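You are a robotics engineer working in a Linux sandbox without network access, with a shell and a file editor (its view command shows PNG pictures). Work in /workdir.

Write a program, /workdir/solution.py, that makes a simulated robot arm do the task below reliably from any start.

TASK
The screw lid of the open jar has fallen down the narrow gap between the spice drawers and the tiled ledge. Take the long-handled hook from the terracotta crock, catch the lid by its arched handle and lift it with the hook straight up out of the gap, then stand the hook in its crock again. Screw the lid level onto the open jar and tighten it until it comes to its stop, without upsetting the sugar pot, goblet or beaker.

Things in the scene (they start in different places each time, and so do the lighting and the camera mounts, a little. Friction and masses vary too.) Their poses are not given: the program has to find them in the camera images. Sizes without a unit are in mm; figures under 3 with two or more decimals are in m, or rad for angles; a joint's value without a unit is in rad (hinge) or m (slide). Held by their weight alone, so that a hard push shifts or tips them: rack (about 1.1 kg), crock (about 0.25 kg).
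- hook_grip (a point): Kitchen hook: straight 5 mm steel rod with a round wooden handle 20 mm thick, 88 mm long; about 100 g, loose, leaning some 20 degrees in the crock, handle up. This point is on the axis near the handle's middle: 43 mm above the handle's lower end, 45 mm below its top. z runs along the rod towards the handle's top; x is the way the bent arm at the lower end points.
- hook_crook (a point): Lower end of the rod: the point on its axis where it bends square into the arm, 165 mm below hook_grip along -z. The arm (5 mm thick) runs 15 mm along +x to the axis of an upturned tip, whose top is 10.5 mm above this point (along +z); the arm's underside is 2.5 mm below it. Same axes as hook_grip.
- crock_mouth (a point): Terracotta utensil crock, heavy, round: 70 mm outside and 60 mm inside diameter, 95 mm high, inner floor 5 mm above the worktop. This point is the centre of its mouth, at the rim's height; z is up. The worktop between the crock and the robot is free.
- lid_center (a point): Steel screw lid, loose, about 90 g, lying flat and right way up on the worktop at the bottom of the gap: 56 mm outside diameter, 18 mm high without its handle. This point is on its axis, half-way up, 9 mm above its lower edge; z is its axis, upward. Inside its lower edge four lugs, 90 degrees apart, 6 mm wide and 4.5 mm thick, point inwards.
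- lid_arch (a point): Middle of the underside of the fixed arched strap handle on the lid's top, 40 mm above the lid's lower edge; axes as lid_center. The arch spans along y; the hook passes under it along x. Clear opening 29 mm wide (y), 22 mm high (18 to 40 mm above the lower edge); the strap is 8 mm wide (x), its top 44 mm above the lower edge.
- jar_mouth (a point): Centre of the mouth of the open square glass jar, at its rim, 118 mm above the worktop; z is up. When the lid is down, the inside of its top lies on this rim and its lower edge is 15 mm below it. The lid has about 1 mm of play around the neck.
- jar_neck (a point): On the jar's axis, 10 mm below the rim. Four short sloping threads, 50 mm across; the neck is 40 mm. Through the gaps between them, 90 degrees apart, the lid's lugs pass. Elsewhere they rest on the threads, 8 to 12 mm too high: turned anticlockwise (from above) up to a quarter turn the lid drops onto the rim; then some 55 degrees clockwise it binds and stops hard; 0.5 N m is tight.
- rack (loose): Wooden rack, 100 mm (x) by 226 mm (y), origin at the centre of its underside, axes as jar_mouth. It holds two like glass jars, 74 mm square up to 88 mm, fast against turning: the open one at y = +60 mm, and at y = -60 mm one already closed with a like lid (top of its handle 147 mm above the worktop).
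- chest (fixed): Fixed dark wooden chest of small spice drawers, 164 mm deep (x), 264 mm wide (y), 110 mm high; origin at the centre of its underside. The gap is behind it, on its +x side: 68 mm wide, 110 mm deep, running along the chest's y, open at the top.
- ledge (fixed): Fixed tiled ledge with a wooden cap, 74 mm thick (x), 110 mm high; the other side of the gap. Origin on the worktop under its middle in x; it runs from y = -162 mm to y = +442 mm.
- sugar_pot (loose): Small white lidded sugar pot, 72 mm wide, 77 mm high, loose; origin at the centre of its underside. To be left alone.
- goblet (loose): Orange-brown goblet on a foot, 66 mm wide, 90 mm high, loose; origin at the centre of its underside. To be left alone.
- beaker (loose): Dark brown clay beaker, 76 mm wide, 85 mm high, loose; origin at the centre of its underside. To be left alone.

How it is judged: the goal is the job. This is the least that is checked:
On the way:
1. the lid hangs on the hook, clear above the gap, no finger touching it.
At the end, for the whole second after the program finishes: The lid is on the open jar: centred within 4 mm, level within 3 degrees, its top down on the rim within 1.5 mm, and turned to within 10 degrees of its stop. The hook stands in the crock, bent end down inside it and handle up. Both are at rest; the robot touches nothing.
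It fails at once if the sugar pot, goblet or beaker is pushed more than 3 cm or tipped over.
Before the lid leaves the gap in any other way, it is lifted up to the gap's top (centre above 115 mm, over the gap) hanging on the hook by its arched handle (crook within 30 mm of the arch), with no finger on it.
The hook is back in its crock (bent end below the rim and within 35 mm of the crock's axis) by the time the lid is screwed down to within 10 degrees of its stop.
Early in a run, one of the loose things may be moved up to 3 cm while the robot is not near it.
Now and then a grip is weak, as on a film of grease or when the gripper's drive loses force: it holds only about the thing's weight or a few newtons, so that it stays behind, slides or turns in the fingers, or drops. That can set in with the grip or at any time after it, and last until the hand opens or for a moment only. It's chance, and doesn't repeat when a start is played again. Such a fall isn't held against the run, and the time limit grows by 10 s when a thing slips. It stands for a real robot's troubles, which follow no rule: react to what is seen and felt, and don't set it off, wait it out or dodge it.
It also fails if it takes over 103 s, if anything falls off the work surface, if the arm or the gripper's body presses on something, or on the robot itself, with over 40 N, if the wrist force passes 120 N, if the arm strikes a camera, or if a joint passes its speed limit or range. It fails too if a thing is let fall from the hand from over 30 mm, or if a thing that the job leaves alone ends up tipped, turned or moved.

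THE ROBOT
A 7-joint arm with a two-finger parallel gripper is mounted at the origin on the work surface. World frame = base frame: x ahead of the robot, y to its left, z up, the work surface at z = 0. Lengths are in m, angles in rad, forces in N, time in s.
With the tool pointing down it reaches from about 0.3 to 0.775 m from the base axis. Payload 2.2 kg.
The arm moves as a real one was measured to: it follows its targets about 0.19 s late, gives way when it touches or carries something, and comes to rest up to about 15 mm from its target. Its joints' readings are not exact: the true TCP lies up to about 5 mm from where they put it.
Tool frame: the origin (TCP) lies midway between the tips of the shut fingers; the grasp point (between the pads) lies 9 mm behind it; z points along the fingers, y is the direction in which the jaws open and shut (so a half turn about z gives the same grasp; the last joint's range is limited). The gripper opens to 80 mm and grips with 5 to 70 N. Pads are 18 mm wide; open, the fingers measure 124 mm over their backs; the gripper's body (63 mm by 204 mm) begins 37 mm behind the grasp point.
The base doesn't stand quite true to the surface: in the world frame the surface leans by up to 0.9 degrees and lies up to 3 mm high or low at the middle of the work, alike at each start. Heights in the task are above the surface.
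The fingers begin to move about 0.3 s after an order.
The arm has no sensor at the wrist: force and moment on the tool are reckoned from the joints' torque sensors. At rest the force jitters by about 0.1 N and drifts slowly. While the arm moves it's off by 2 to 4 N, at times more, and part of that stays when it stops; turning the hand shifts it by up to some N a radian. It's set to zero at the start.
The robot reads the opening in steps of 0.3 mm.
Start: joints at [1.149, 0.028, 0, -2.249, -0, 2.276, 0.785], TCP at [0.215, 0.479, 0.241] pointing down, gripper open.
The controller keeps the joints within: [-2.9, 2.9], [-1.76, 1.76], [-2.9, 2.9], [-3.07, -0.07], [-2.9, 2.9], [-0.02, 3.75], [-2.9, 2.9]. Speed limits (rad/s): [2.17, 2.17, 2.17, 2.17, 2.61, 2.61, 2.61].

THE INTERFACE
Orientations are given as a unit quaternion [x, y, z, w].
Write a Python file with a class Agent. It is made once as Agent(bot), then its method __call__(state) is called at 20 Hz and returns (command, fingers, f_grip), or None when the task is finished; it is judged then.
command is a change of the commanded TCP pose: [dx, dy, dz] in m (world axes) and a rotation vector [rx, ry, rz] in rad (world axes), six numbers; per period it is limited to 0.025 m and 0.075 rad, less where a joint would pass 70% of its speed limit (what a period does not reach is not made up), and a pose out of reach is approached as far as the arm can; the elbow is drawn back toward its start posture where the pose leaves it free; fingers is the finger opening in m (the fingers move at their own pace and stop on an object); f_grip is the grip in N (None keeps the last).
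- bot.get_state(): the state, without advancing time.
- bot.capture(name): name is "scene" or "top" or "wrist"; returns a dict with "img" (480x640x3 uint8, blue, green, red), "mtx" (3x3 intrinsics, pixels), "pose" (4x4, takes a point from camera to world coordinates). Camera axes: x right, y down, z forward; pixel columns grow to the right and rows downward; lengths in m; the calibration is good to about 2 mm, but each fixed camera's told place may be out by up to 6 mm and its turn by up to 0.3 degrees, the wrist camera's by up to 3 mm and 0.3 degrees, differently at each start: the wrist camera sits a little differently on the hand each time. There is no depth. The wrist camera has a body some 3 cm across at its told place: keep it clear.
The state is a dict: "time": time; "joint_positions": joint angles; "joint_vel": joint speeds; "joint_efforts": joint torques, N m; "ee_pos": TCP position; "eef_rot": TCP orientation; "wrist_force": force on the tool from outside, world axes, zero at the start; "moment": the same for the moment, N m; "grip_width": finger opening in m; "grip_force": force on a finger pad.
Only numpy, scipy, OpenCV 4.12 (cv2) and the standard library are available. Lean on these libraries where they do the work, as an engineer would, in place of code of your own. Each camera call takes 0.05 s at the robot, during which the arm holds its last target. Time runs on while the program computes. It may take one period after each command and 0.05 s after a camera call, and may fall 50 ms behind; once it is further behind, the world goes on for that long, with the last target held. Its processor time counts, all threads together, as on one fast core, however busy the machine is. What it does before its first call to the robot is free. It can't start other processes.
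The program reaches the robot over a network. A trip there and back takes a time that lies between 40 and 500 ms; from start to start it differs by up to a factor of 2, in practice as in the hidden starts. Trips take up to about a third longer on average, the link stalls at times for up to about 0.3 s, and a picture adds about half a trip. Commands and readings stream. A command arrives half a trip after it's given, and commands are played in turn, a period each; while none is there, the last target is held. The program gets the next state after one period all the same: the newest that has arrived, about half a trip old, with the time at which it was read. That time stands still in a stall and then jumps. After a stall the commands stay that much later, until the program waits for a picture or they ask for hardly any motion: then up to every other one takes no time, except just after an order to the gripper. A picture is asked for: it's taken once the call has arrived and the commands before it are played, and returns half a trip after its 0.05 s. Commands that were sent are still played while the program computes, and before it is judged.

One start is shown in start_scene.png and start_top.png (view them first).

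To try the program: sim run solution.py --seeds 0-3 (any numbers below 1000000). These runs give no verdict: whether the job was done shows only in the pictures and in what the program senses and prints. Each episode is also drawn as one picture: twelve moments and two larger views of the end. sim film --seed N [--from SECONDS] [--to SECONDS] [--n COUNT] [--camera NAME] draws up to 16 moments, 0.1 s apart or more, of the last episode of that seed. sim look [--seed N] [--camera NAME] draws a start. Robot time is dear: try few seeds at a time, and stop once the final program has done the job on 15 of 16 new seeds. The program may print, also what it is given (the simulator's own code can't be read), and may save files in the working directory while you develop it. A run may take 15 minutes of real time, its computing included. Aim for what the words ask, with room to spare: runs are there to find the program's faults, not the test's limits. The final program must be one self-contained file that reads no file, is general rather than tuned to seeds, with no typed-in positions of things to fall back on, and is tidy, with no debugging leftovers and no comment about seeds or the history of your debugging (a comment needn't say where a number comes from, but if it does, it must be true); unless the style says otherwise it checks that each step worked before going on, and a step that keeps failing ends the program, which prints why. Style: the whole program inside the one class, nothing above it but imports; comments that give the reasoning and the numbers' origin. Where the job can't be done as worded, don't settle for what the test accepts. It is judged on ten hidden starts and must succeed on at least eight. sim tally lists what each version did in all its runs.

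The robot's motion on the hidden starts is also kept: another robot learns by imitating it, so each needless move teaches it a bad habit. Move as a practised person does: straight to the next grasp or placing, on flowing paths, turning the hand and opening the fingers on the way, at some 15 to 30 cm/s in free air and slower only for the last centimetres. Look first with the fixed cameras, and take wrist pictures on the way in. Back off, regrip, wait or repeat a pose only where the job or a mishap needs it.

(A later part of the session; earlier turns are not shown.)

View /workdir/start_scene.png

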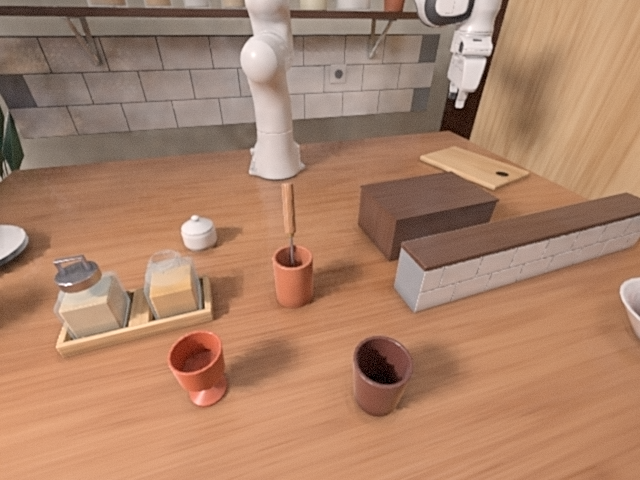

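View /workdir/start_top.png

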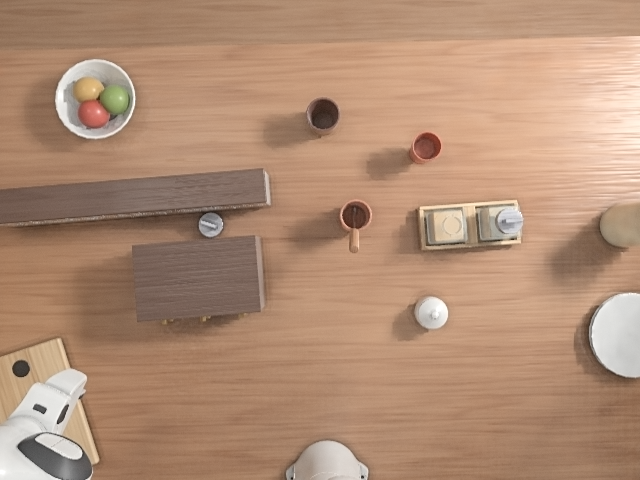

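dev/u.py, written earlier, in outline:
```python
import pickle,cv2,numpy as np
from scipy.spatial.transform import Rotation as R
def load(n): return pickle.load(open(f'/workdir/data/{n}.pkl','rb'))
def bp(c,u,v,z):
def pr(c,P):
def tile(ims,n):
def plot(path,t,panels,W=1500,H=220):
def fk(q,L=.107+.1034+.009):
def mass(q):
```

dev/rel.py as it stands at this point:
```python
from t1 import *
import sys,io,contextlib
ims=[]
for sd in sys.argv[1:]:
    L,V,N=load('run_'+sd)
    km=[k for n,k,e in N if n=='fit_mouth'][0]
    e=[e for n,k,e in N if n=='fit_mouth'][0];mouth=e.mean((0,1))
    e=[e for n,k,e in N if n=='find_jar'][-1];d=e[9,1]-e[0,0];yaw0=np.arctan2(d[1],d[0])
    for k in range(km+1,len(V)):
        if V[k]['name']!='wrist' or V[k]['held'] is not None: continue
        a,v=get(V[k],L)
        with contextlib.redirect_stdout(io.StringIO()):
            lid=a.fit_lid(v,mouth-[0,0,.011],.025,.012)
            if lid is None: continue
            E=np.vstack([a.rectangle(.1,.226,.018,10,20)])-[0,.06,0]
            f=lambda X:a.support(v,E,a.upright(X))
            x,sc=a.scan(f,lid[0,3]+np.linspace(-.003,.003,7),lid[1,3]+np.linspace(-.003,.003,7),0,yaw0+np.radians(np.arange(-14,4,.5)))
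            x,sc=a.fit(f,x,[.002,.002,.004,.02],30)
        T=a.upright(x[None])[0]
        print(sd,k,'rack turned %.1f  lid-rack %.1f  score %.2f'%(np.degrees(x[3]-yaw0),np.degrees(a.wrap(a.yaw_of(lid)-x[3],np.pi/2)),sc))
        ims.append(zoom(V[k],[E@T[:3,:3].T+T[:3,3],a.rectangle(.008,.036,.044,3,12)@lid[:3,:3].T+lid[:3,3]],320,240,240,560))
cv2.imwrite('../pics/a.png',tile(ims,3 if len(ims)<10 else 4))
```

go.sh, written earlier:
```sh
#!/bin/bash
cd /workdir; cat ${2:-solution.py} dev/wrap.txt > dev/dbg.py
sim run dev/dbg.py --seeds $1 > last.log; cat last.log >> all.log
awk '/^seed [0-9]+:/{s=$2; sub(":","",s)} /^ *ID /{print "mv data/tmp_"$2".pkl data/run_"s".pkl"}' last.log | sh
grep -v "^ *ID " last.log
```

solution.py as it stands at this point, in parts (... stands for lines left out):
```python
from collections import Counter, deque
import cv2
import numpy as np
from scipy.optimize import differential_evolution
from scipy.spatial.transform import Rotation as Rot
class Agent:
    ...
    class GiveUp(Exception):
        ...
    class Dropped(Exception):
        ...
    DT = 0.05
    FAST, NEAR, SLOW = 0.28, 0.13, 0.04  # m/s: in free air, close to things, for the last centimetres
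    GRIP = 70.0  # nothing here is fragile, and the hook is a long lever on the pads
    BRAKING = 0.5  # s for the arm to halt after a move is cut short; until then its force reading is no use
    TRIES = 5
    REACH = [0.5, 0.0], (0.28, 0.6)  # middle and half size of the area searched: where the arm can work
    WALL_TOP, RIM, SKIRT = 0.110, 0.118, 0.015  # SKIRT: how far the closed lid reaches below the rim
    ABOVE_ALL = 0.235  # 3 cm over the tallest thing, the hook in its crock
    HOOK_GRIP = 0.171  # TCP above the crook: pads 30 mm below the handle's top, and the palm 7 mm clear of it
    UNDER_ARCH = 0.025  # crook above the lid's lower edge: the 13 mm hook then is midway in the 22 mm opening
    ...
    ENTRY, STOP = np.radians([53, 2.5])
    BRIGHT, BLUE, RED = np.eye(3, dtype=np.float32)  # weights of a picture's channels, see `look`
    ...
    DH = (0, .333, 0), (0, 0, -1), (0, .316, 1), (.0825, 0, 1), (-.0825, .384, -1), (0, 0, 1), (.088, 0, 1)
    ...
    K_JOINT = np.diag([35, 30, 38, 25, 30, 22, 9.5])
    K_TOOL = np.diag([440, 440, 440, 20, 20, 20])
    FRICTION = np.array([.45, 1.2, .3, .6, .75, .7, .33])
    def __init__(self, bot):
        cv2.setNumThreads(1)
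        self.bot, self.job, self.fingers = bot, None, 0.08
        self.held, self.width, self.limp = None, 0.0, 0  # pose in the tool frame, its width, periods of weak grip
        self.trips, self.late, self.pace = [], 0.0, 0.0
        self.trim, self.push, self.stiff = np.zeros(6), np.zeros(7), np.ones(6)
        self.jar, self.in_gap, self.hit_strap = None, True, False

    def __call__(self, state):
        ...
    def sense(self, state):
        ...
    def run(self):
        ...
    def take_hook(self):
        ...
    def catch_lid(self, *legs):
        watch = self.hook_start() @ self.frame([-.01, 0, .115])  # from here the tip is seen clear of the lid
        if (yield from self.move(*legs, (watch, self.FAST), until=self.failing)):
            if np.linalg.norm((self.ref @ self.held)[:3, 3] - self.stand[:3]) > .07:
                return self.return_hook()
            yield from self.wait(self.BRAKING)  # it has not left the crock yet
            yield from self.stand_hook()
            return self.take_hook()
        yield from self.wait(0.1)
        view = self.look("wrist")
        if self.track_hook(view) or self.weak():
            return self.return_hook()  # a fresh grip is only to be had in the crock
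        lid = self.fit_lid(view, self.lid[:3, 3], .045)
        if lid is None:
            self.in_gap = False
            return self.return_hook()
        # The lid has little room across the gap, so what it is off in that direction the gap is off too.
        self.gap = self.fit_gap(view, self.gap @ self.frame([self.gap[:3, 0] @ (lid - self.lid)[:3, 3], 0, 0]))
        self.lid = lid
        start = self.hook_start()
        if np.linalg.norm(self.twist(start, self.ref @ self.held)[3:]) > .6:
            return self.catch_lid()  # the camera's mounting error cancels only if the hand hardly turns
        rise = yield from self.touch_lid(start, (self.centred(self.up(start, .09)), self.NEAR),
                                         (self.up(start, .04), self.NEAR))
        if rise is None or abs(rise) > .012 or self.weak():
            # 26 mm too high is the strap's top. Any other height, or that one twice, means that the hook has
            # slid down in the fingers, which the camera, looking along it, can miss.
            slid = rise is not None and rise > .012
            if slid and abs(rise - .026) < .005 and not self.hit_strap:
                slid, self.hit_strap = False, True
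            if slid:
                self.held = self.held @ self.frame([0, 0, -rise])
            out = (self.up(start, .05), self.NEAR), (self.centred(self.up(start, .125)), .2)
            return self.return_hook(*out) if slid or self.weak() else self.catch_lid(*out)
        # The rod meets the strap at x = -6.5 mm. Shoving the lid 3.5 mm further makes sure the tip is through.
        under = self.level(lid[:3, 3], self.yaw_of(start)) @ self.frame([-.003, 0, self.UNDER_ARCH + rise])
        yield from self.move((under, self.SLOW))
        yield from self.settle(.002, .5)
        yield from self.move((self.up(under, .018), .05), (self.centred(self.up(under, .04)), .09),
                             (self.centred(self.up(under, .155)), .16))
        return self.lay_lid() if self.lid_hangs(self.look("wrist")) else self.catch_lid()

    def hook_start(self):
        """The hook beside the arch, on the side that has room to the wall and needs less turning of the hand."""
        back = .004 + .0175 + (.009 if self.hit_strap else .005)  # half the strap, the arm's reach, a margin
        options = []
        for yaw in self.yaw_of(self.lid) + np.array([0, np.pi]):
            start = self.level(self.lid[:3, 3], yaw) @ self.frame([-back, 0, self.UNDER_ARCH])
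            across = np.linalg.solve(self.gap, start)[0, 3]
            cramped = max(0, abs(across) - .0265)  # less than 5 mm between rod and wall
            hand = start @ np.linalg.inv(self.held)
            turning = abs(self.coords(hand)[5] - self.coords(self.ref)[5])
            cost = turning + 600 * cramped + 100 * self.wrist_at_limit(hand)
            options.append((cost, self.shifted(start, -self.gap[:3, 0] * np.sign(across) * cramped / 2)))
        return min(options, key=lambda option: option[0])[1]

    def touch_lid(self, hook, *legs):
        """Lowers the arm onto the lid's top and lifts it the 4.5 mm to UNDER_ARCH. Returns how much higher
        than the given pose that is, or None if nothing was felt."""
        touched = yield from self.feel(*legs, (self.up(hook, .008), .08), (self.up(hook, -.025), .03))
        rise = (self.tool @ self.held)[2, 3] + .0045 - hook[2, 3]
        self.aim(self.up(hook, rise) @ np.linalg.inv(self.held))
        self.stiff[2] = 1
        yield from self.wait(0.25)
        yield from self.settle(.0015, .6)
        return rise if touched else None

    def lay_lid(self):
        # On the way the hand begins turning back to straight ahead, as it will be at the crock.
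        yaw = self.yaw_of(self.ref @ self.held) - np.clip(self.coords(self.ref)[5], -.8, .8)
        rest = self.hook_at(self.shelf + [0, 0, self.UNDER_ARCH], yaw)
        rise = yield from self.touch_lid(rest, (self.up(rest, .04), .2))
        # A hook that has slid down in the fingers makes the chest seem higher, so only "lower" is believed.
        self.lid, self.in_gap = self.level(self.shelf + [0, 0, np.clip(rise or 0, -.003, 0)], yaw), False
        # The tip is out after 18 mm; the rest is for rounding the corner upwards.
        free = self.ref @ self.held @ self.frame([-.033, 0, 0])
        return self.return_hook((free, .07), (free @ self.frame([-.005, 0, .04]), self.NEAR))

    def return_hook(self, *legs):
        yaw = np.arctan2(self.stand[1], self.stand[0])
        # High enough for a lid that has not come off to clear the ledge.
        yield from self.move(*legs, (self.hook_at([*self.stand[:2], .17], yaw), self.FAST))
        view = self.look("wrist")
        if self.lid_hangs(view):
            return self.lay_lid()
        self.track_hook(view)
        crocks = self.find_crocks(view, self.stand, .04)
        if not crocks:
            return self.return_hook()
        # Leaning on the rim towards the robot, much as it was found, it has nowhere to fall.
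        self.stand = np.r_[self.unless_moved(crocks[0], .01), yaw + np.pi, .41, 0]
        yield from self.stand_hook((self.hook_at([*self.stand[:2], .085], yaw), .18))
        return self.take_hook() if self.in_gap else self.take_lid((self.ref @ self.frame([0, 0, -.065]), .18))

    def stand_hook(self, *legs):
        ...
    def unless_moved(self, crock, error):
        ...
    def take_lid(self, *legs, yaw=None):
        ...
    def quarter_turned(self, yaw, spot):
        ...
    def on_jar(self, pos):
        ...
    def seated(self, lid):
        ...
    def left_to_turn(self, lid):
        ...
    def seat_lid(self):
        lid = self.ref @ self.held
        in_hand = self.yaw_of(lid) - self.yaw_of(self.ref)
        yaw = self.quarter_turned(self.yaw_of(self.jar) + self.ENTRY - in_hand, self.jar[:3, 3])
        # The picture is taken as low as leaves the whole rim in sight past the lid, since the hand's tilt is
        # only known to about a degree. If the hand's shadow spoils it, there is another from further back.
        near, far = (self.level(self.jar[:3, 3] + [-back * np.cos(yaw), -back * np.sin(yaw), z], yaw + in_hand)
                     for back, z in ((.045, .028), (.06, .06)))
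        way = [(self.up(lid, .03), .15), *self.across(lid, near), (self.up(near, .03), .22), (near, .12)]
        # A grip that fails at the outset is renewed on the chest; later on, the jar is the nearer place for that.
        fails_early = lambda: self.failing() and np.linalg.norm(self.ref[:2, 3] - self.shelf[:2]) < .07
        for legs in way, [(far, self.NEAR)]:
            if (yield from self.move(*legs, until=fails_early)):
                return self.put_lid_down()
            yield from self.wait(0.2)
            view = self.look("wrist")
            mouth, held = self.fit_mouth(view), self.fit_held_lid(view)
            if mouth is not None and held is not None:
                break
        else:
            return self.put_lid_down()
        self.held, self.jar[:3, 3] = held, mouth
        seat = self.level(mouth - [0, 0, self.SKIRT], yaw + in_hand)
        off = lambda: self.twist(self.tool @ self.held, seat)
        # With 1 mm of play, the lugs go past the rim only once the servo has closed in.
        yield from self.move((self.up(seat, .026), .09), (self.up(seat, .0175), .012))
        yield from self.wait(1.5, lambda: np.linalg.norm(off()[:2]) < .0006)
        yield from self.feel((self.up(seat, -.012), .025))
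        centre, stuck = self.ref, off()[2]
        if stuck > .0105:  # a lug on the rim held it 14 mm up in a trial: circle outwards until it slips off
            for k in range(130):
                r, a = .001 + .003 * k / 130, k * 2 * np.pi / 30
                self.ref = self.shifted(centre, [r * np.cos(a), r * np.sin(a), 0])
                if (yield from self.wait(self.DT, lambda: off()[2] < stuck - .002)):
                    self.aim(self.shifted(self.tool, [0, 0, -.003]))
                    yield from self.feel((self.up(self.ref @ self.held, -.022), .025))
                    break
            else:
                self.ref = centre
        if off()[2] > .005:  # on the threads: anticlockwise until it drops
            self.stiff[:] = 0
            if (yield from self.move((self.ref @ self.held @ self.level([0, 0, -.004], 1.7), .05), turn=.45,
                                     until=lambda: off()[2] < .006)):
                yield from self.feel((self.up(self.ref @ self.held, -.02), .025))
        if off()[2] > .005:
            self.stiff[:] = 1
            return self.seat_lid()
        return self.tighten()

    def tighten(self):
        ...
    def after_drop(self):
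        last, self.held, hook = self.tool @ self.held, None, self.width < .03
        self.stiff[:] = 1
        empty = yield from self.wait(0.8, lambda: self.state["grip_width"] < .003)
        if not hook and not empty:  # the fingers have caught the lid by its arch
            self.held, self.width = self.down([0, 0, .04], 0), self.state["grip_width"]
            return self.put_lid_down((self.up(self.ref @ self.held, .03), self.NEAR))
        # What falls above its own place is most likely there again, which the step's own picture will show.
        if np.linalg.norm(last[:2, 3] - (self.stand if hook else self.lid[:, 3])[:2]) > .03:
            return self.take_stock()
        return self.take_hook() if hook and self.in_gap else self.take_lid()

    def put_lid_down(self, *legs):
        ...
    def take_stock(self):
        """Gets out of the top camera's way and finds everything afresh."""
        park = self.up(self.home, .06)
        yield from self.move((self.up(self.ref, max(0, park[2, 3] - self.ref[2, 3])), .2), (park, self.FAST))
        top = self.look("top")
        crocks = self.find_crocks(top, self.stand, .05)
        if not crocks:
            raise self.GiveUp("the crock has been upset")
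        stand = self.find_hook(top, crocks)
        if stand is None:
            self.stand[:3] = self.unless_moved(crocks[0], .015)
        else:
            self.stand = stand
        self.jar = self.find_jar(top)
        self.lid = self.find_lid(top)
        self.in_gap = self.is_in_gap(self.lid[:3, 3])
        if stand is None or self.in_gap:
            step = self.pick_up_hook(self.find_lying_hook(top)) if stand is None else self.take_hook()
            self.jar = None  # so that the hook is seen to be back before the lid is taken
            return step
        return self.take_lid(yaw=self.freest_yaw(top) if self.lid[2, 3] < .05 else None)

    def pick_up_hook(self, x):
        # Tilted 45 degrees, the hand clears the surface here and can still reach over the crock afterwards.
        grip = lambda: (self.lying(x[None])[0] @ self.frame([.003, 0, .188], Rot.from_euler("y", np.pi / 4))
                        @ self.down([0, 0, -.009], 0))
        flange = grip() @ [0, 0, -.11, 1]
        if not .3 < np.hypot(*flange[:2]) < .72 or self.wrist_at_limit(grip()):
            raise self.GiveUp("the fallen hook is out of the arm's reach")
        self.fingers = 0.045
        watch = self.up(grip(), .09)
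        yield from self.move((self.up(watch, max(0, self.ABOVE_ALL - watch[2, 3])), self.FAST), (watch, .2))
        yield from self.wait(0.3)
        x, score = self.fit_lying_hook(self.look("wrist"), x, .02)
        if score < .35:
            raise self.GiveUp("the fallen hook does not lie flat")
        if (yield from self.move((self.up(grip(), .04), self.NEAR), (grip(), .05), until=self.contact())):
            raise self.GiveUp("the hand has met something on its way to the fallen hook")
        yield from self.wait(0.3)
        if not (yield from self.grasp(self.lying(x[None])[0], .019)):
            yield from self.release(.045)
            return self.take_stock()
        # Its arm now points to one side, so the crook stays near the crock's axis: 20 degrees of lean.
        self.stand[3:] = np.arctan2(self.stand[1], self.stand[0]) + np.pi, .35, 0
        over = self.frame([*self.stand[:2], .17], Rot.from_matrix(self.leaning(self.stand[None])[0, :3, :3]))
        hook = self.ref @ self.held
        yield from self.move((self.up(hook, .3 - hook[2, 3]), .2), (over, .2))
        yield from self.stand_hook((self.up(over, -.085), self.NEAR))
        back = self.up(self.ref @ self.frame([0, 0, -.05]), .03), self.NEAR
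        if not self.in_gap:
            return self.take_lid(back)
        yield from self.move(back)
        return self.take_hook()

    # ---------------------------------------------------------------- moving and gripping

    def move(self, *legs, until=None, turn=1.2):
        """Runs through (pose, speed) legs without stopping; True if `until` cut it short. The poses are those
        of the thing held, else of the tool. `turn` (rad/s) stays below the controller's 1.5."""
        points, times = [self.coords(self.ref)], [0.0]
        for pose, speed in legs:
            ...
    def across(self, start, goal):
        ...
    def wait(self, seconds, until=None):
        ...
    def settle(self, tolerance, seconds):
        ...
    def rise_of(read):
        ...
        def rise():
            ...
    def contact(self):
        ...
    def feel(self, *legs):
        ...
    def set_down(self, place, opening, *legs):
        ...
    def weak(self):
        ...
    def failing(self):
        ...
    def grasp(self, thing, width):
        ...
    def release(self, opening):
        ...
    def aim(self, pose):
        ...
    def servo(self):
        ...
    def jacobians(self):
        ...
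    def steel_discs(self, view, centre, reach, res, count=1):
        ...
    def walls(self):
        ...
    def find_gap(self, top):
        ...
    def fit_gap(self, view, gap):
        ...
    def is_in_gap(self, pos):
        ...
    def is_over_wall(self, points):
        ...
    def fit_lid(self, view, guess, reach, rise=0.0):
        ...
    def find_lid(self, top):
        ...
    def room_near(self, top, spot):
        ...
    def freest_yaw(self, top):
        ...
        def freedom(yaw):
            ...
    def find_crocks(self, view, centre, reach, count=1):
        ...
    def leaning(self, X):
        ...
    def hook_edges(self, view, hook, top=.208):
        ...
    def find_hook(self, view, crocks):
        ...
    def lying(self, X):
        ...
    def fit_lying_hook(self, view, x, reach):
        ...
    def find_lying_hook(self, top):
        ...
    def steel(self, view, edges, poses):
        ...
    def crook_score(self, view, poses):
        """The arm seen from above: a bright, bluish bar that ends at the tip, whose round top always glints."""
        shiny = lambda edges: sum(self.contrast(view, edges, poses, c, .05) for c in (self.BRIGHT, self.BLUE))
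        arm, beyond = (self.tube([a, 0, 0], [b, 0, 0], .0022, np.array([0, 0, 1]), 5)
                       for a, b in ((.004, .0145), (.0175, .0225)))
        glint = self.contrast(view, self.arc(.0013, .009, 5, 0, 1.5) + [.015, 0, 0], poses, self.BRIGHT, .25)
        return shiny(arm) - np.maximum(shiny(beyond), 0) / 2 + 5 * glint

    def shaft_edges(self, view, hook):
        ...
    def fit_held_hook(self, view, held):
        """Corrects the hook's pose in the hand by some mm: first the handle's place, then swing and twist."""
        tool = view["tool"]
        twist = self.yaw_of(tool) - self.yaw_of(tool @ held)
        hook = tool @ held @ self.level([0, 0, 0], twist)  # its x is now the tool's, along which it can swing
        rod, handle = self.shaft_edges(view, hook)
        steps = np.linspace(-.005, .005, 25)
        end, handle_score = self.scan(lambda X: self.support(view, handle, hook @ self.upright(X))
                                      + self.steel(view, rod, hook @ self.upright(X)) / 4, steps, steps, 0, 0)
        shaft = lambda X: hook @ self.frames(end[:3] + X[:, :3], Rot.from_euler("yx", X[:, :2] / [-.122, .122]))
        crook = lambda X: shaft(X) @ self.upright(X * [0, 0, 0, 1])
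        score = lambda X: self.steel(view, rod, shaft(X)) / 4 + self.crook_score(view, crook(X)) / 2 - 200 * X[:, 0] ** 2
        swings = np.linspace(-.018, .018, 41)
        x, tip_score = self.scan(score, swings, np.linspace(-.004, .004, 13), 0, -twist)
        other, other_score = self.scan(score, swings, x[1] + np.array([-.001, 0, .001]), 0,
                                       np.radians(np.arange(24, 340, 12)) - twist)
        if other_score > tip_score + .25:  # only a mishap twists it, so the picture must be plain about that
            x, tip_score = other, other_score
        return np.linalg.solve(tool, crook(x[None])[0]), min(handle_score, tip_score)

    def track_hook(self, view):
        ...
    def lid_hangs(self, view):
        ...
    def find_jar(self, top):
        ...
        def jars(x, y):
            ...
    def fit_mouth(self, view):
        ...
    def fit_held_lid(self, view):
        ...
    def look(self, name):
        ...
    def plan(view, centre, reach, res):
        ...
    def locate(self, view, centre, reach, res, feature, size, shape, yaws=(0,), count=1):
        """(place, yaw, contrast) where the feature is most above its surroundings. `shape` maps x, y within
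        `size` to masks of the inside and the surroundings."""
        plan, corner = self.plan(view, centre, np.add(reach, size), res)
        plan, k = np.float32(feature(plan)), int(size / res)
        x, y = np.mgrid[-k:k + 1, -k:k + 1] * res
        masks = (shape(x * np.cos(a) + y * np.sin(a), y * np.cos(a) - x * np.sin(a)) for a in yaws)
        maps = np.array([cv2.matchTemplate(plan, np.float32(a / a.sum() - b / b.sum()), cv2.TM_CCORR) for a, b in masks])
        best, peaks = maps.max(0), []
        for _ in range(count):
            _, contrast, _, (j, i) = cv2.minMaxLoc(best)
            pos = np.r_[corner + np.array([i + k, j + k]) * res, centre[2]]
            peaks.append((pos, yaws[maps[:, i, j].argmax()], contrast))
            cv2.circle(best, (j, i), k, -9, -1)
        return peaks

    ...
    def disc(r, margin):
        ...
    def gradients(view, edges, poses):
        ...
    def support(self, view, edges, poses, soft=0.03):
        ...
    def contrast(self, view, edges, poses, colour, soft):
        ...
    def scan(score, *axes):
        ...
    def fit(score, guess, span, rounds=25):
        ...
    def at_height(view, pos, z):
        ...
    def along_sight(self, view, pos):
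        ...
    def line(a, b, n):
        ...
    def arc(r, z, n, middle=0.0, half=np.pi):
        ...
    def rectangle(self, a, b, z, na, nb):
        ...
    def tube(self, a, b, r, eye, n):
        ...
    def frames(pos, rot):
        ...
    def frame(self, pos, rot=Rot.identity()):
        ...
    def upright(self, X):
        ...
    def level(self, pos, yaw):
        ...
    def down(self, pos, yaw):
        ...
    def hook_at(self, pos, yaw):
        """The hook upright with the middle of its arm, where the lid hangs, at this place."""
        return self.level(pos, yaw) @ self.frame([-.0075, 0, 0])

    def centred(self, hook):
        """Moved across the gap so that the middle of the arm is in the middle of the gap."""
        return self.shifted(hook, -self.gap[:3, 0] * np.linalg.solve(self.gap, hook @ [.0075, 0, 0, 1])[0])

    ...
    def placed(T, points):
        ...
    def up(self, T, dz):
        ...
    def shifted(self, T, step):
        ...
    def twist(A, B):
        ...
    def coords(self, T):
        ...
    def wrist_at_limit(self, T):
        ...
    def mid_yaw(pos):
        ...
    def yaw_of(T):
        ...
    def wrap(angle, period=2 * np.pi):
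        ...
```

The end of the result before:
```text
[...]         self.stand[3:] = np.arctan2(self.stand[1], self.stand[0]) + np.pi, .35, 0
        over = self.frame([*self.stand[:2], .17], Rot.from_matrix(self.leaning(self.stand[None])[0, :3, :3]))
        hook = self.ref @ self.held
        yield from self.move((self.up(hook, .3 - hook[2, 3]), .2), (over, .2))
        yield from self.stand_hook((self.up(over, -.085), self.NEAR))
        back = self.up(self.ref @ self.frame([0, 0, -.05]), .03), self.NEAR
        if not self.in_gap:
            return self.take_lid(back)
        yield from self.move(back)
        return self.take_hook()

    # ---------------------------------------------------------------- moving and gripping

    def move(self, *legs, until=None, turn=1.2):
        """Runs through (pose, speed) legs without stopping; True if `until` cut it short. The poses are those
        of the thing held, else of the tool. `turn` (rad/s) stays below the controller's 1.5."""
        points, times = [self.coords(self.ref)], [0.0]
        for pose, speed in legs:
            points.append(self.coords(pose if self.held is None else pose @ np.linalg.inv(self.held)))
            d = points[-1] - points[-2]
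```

```bash
cd /workdir && cat > dev/rim.py <<'P'
from u import *
import sys
for sd in sys.argv[1:]:
    L,V,N=load('run_'+sd);t0=[V[k]['t'] for n,k,e in N if n=='fit_mouth'][-1]
    m=[e for n,k,e in N if n=='fit_mouth'][-1].mean((0,1))
    for l in L:
        if l[0]['time']>t0 and l[3] is not None:
            T=np.eye(4);T[:3,:3]=R.from_quat(l[0]['eef_rot']).as_matrix();T[:3,3]=l[0]['ee_pos'];p=(T@l[3])[:3,3]
            if p[2]<.1165: print(sd,'t %.2f'%(l[0]['time']-t0),'err',np.round((p-m)[:2]*1000,2));break
P
(cd dev; python3 rim.py 6 7 9 11 12 13 14 15 16 19)
python3 - <<'P'
s=open('solution.py').read()
def rep(a,b,n=1):
    global s
    assert s.count(a)==n,(a,s.count(a))
    s=s.replace(a,b)
rep("self.jar, self.in_gap, self.hit_strap = None, True, False","self.jar, self.hit_strap = None, False")
rep('''            self.in_gap = False
            return self.return_hook()''','''            self.lid = None
            return self.return_hook()''')
rep("self.lid, self.in_gap = self.level(self.shelf + [0, 0, np.clip(rise or 0, -.003, 0)], yaw), False","self.lid = self.level(self.shelf + [0, 0, np.clip(rise or 0, -.003, 0)], yaw)")
rep('''        return self.take_hook() if self.in_gap else self.take_lid((self.ref @ self.frame([0, 0, -.065]), .18))
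''','''        return self.get_lid((self.ref @ self.frame([0, 0, -.065]), .18))

    def get_lid(self, *legs):
        """The step to take with the hook in its crock and the hand empty."""
        if self.lid is None:
            return self.take_stock()
        return self.take_hook() if self.is_in_gap(self.lid[:3, 3]) else self.take_lid(*legs)
''')
rep("        return self.take_hook() if hook and self.in_gap else self.take_lid()\n","        return self.get_lid()\n")
a=s.index("        stand = self.find_hook(top, crocks)\n"); b=s.index("        return self.take_lid(yaw=self.freest_yaw")
s=s[:a]+'''        stand = self.find_hook(top, crocks)
        self.jar = self.find_jar(top)
        self.lid = self.find_lid(top)
        if stand is None:
            self.stand[:3] = self.unless_moved(crocks[0], .015)
            return self.pick_up_hook(self.find_lying_hook(top))
        self.stand = stand
        if self.is_in_gap(self.lid[:3, 3]):
            self.jar = None  # so that there is another look, with the hook back, before the lid is taken
            return self.take_hook()
'''+s[b:]
a=s.index("        back = self.up(self.ref @ self.frame([0, 0, -.05]), .03), self.NEAR"); b=s.index("    # ---------------------------------------------------------------- moving and gripping")
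s=s[:a]+'''        yield from self.move((self.up(self.ref @ self.frame([0, 0, -.05]), .03), self.NEAR))
        return self.take_stock()

'''+s[b:]
rep('''        # With 1 mm of play, the lugs go past the rim only once the servo has closed in.
        yield from self.move((self.up(seat, .026), .09), (self.up(seat, .0175), .012))
        yield from self.wait(1.5, lambda: np.linalg.norm(off()[:2]) < .0006)
''','''        # With 1 mm of play, the lugs go past the rim only once the servo has closed in. It does so sooner
        # while the arm creeps down than with its joints stuck at rest.
        yield from self.move((self.up(seat, .026), .09), (self.up(seat, .0175), .007))
        yield from self.wait(0.6, lambda: np.linalg.norm(off()[:2]) < .001)
''')
rep('''"""Lowers the arm onto the lid's top and lifts it the 4.5 mm to UNDER_ARCH. Returns how much higher''','''"""Lowers the crook onto the lid's top and lifts it the 4.5 mm to UNDER_ARCH. Returns how much higher''')
rep("# half the strap, the arm's reach, a margin","# half the strap, the bent arm, a margin")
rep("# Its arm now points to one side,","# Its bent arm now points to one side,")
rep('"""The arm seen from above:','"""The bent arm from above:')
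rep('"""The hook upright with the middle of its arm, where','"""The hook upright with the middle of its bent arm, where')
rep("so that the middle of the arm is in","so that the middle of the bent arm is in")
rep('''        score = lambda X: self.steel(view, rod, shaft(X)) / 4 + self.crook_score(view, crook(X)) / 2 - 200 * X[:, 0] ** 2
''','''        score = lambda X: (self.steel(view, rod, shaft(X)) / 4 + self.crook_score(view, crook(X)) / 2
                           - 200 * X[:, 0] ** 2)  # a small swing is the likelier
''')
rep('''        maps = np.array([cv2.matchTemplate(plan, np.float32(a / a.sum() - b / b.sum()), cv2.TM_CCORR) for a, b in masks])
''','''        maps = np.array([cv2.matchTemplate(plan, np.float32(a / a.sum() - b / b.sum()), cv2.TM_CCORR)
                         for a, b in masks])
''')
open('solution.py','w').write(s)
P
grep -n "in_gap" solution.py; ./go.sh 0-2 | cut -c1-170 | grep -vE "find_gap|find_crocks|lid_hangs|fit_gap|set_down|stand_hook|grasp -> True|find_jar"; cd dev; python3 rim.py 0 1 2; python3 rel.py 0 1 2 17 18 19
```

```text
6 t 3.50 err [ 0.07 -0.14]
7 t 3.42 err [ 0.18 -0.09]
9 t 2.90 err [0.19 0.22]
11 t 3.46 err [ 0.16 -0.08]
12 t 3.65 err [-0.02 -0.01]
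13 t 2.06 err [0.31 0.81]
14 t 3.30 err [ 0.08 -0.03]
15 t 3.26 err [ 0.17 -0.04]
16 t 3.56 err [ 0.33 -0.2 ]
19 t 3.40 err [ 0.14 -0.05]
227:        return self.take_hook() if self.is_in_gap(self.lid[:3, 3]) else self.take_lid(*legs)
400:        if self.is_in_gap(self.lid[:3, 3]):
616:    def is_in_gap(self, pos):
739:        if score < .35 or self.is_in_gap(x[:3]):
seed 0: ran (39.16 s, 0.68 s of it while the program computed)
  peaks (forces smoothed over 0.04 s; joint_speed as a share of its limit): {'wrist_N': 11.4, 'joint_speed': 0.53}
  printed:
    0.29   fit_lid <[ 0.5865  0.2853 -0.    ] yaw 84.5> L0.44 0.78 0.77 0.77 
    0.29   find_hook [ 0.6352 -0.0377 -0.      2.9639  0.4314  0.0756] 0.38 0.69 0.66 
    3.33   find_hook [ 0.6338 -0.0379  0.      3.0533  0.4377 -0.006 ] 0.67 0.69 
    5.08 take_hook -> catch_lid 
    8.10   fit_held_hook (<[-0.0025  0.0003  0.1712] yaw -0.1>, 1.106) 1.11 1.78 0.72 <[-0.0013  0.0002  0.1712] yaw -0.1>
    8.10   track_hook False 1.11 1.78 0.72 
    8.10   fit_lid <[0.5886 0.2775 0.    ] yaw 84.1> L0.53 0.7 0.8 0.81 
    10.05 feel -> True <[0.5866 0.2513 0.0207] yaw 84.2>
    10.70 touch_lid -> 0.0001599 
    13.46 catch_lid -> lay_lid 
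    15.56 feel -> True <[0.4633 0.1838 0.1299] yaw 38.4>
    16.01 touch_lid -> -0.000551 
    16.01 lay_lid -> return_hook 
    18.48   fit_held_hook (<[-0.0011  0.0006  0.1712] yaw -0.1>, 0.874) 0.87 1.87 0.79 <[-0.0025  0.0003  0.1712] yaw -0.1>
    18.48   track_hook False 0.87 1.87 0.79 
    20.77 feel -> False <[ 0.643  -0.0369  0.0072] yaw -3.5>
    21.32 return_hook -> take_lid 
    23.25   find_hook [ 0.636  -0.0377 -0.      2.9508  0.4343  0.1717] 0.77 0.68 
    23.59   fit_lid <[0.4676 0.193  0.1094] yaw 40.6> L0.44 0.56 0.67 0.72 
    25.71 take_lid -> seat_lid 
    29.52   fit_mouth [ 0.5681 -0.3287  0.1179] L0.02 0.69 
    29.52   fit_held_lid <[-0.0002  0.0013  0.0088] yaw -0.2> 0.66 <[0.0001 0.0005 0.0077] yaw -0.2>
    33.52 feel -> True <[ 0.5679 -0.3281  0.1013] yaw -47.8>
    33.52 seat_lid -> tighten 
    37.77   fit_lid <[ 0.572  -0.3288  0.1011] yaw 79.4> L0.48 0.46 0.84 0.87 
    37.77 tighten -> None final [ 0.004  -0.     -0.0018] rel 0.3
seed 1: ran (44.29 s, 1.02 s of it while the program computed)
  peaks (forces smoothed over 0.04 s; joint_speed as a share of its limit): {'wrist_N': 11.76, 'joint_speed': 0.57}
  printed:
    0.34   fit_lid <[0.5708 0.2557 0.    ] yaw 11.8> L0.35 0.71 0.78 0.78 
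    0.34   find_hook [ 0.5885 -0.0398  0.      2.846   0.4941 -0.0126] 0.3 0.63 0.69 
    3.25   find_hook [ 0.591  -0.0448  0.      2.844   0.4486 -0.0283] 0.58 0.58 
    5.21 take_hook -> catch_lid 
    8.02   fit_held_hook (<[ 0.0009 -0.0007  0.1707] yaw -0.3>, 0.9913) 0.99 1.21 0.75 <[-0.0011 -0.0008  0.1707] yaw -0.3>
    8.02   track_hook False 0.99 1.21 0.75 
    8.02   fit_lid <[ 0.581   0.2454 -0.    ] yaw 14.4> L0.39 0.65 0.77 0.79 
    10.08 feel -> True <[0.5569 0.2385 0.0208] yaw 14.3>
    10.68 touch_lid -> 0.0002562 
    13.49 catch_lid -> lay_lid 
    15.45 feel -> True <[0.4528 0.2477 0.1302] yaw 0.5>
    15.94 touch_lid -> -0.0003377 
    15.94 lay_lid -> return_hook 
    18.59   fit_held_hook (<[-0.0036 -0.0007  0.1709] yaw -0.3>, 0.8061) 0.81 1.47 0.83 <[ 0.0009 -0.0007  0.1707] yaw -0.3>
    18.59   track_hook False 0.81 1.47 0.83 
    20.90 feel -> False <[ 0.5995 -0.0423  0.0062] yaw -4.4>
    21.45 return_hook -> take_lid 
    23.59   find_hook [ 0.5809 -0.0398 -0.      3.0105  0.5495  0.275 ] 0.51 0.61 
    24.07   fit_lid <[0.456  0.2501 0.1097] yaw 0.6> L0.24 0.57 0.76 0.8 
    26.03 take_lid -> seat_lid 
    26.12 WEAK True 42.568166486453265
    26.43 seat_lid -> put_lid_down 
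    28.23 feel -> True <[0.4584 0.248  0.1035] yaw 0.1>
    28.23 WEAK False 29.450372071231072
    28.78 put_lid_down -> take_lid 
    29.73   find_hook [ 0.581  -0.0374 -0.      3.1322  0.5391  0.1414] 0.56 0.63 
    29.99   fit_lid <[0.4599 0.2495 0.11  ] yaw 179.5> L0.25 0.57 0.79 0.82 
    31.85 take_lid -> seat_lid 
    35.19   fit_mouth [ 0.5413 -0.2578  0.1179] L0.02 0.62 
    35.19   fit_held_lid <[-0.0011 -0.0014  0.0051] yaw -179.9> 0.66 <[ 0.     -0.0004  0.0048] yaw -179.9>
    38.85 feel -> True <[ 0.5413 -0.2578  0.102 ] yaw 141.6>
    38.85 seat_lid -> tighten 
    42.87   fit_lid <[ 0.5442 -0.2591  0.1009] yaw 89.7> L0.43 0.43 0.67 0.7 
    42.87 tighten -> None final [ 0.0029 -0.0013 -0.002 ] rel 1.2
seed 2: ran (38.61 s, 0.8 s of it while the program computed)
  peaks (forces smoothed over 0.04 s; joint_speed as a share of its limit): {'wrist_N': 14.9, 'joint_speed': 0.49}
  printed:
    0.42   fit_lid <[0.5649 0.2537 0.    ] yaw 113.3> L0.44 0.73 0.8 0.8 
    0.42   find_hook [ 0.6453 -0.0254  0.      2.7046  0.4025  0.0413] 0.43 0.71 0.63 
    3.41   find_hook [ 0.64   -0.027   0.      2.7042  0.4293 -0.0035] 0.69 0.62 
    5.38 take_hook -> catch_lid 
    7.08 WEAK True 16.546893417835236
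    7.22 WEAK False 70.00042274594307
    8.27   fit_held_hook (<[0.0044 0.0024 0.1708] yaw 0.0>, 0.9359) 0.94 1.87 0.95 <[-0.0005  0.0017  0.1708] yaw 0.0>
    8.27   track_hook False 0.94 1.87 0.95 
    8.27   fit_lid <[0.5638 0.2507 0.    ] yaw 112.3> L0.56 0.69 0.82 0.82 
    9.99 feel -> True <[0.5545 0.2715 0.0262] yaw -67.9>
    10.83 touch_lid -> 0.005746 
    13.69 catch_lid -> lay_lid 
    15.54 feel -> True <[0.4441 0.1926 0.1354] yaw -22.3>
    16.08 touch_lid -> 0.004877 
    16.08 lay_lid -> return_hook 
    18.88   fit_held_hook (<[0.0039 0.0028 0.1708] yaw 0.0>, 0.8029) 0.8 1.75 1.11 <[0.0044 0.0024 0.1708] yaw 0.0>
    18.88   track_hook False 0.8 1.75 1.11 
    21.32 feel -> False <[ 0.6455 -0.0244  0.0134] yaw -2.4>
    22.07 return_hook -> take_lid 
    24.23   find_hook [ 0.6458 -0.0259 -0.      2.969   0.4364  0.201 ] 0.65 0.62 
    24.73   fit_lid <[0.4476 0.1914 0.11  ] yaw 156.4> L0.38 0.58 0.69 0.74 
    26.68 take_lid -> seat_lid 
    29.92   fit_mouth [ 0.5319 -0.249   0.1168] L0.02 0.69 
    29.92   fit_held_lid <[-0.0025  0.0006  0.0102] yaw 179.9> 0.62 <[ 0.0011 -0.      0.0079] yaw 179.9>
    33.17 feel -> True <[ 0.5317 -0.2485  0.1005] yaw 147.9>
    33.17 seat_lid -> tighten 
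    37.25   fit_lid <[ 0.5337 -0.2487  0.1013] yaw 96.7> L0.42 0.43 0.79 0.8 
    37.25 tighten -> None final [ 0.0018  0.0002 -0.0005] rel 1.8
seed 0 drawn, picture: /workdir/pics/film_80_0.png
seed 1 drawn, picture: /workdir/pics/film_80_1.png
seed 2 drawn, picture: /workdir/pics/film_80_2.png
3 run
0 t 3.40 err [ 0.17 -0.3 ]
1 t 3.06 err [-0.5   0.45]
2 t 2.51 err [-0.1   0.12]
0 8 rack turned -2.3  lid-rack 2.6  score 0.40
1 10 rack turned -2.3  lid-rack 3.5  score 0.40
2 8 rack turned -0.1  lid-rack 1.9  score 0.40
17 8 rack turned -4.0  lid-rack 4.7  score 0.38
18 8 rack turned -2.3  lid-rack -0.6  score 0.42
19 12 rack turned -0.8  lid-rack 2.7  score 0.35
```

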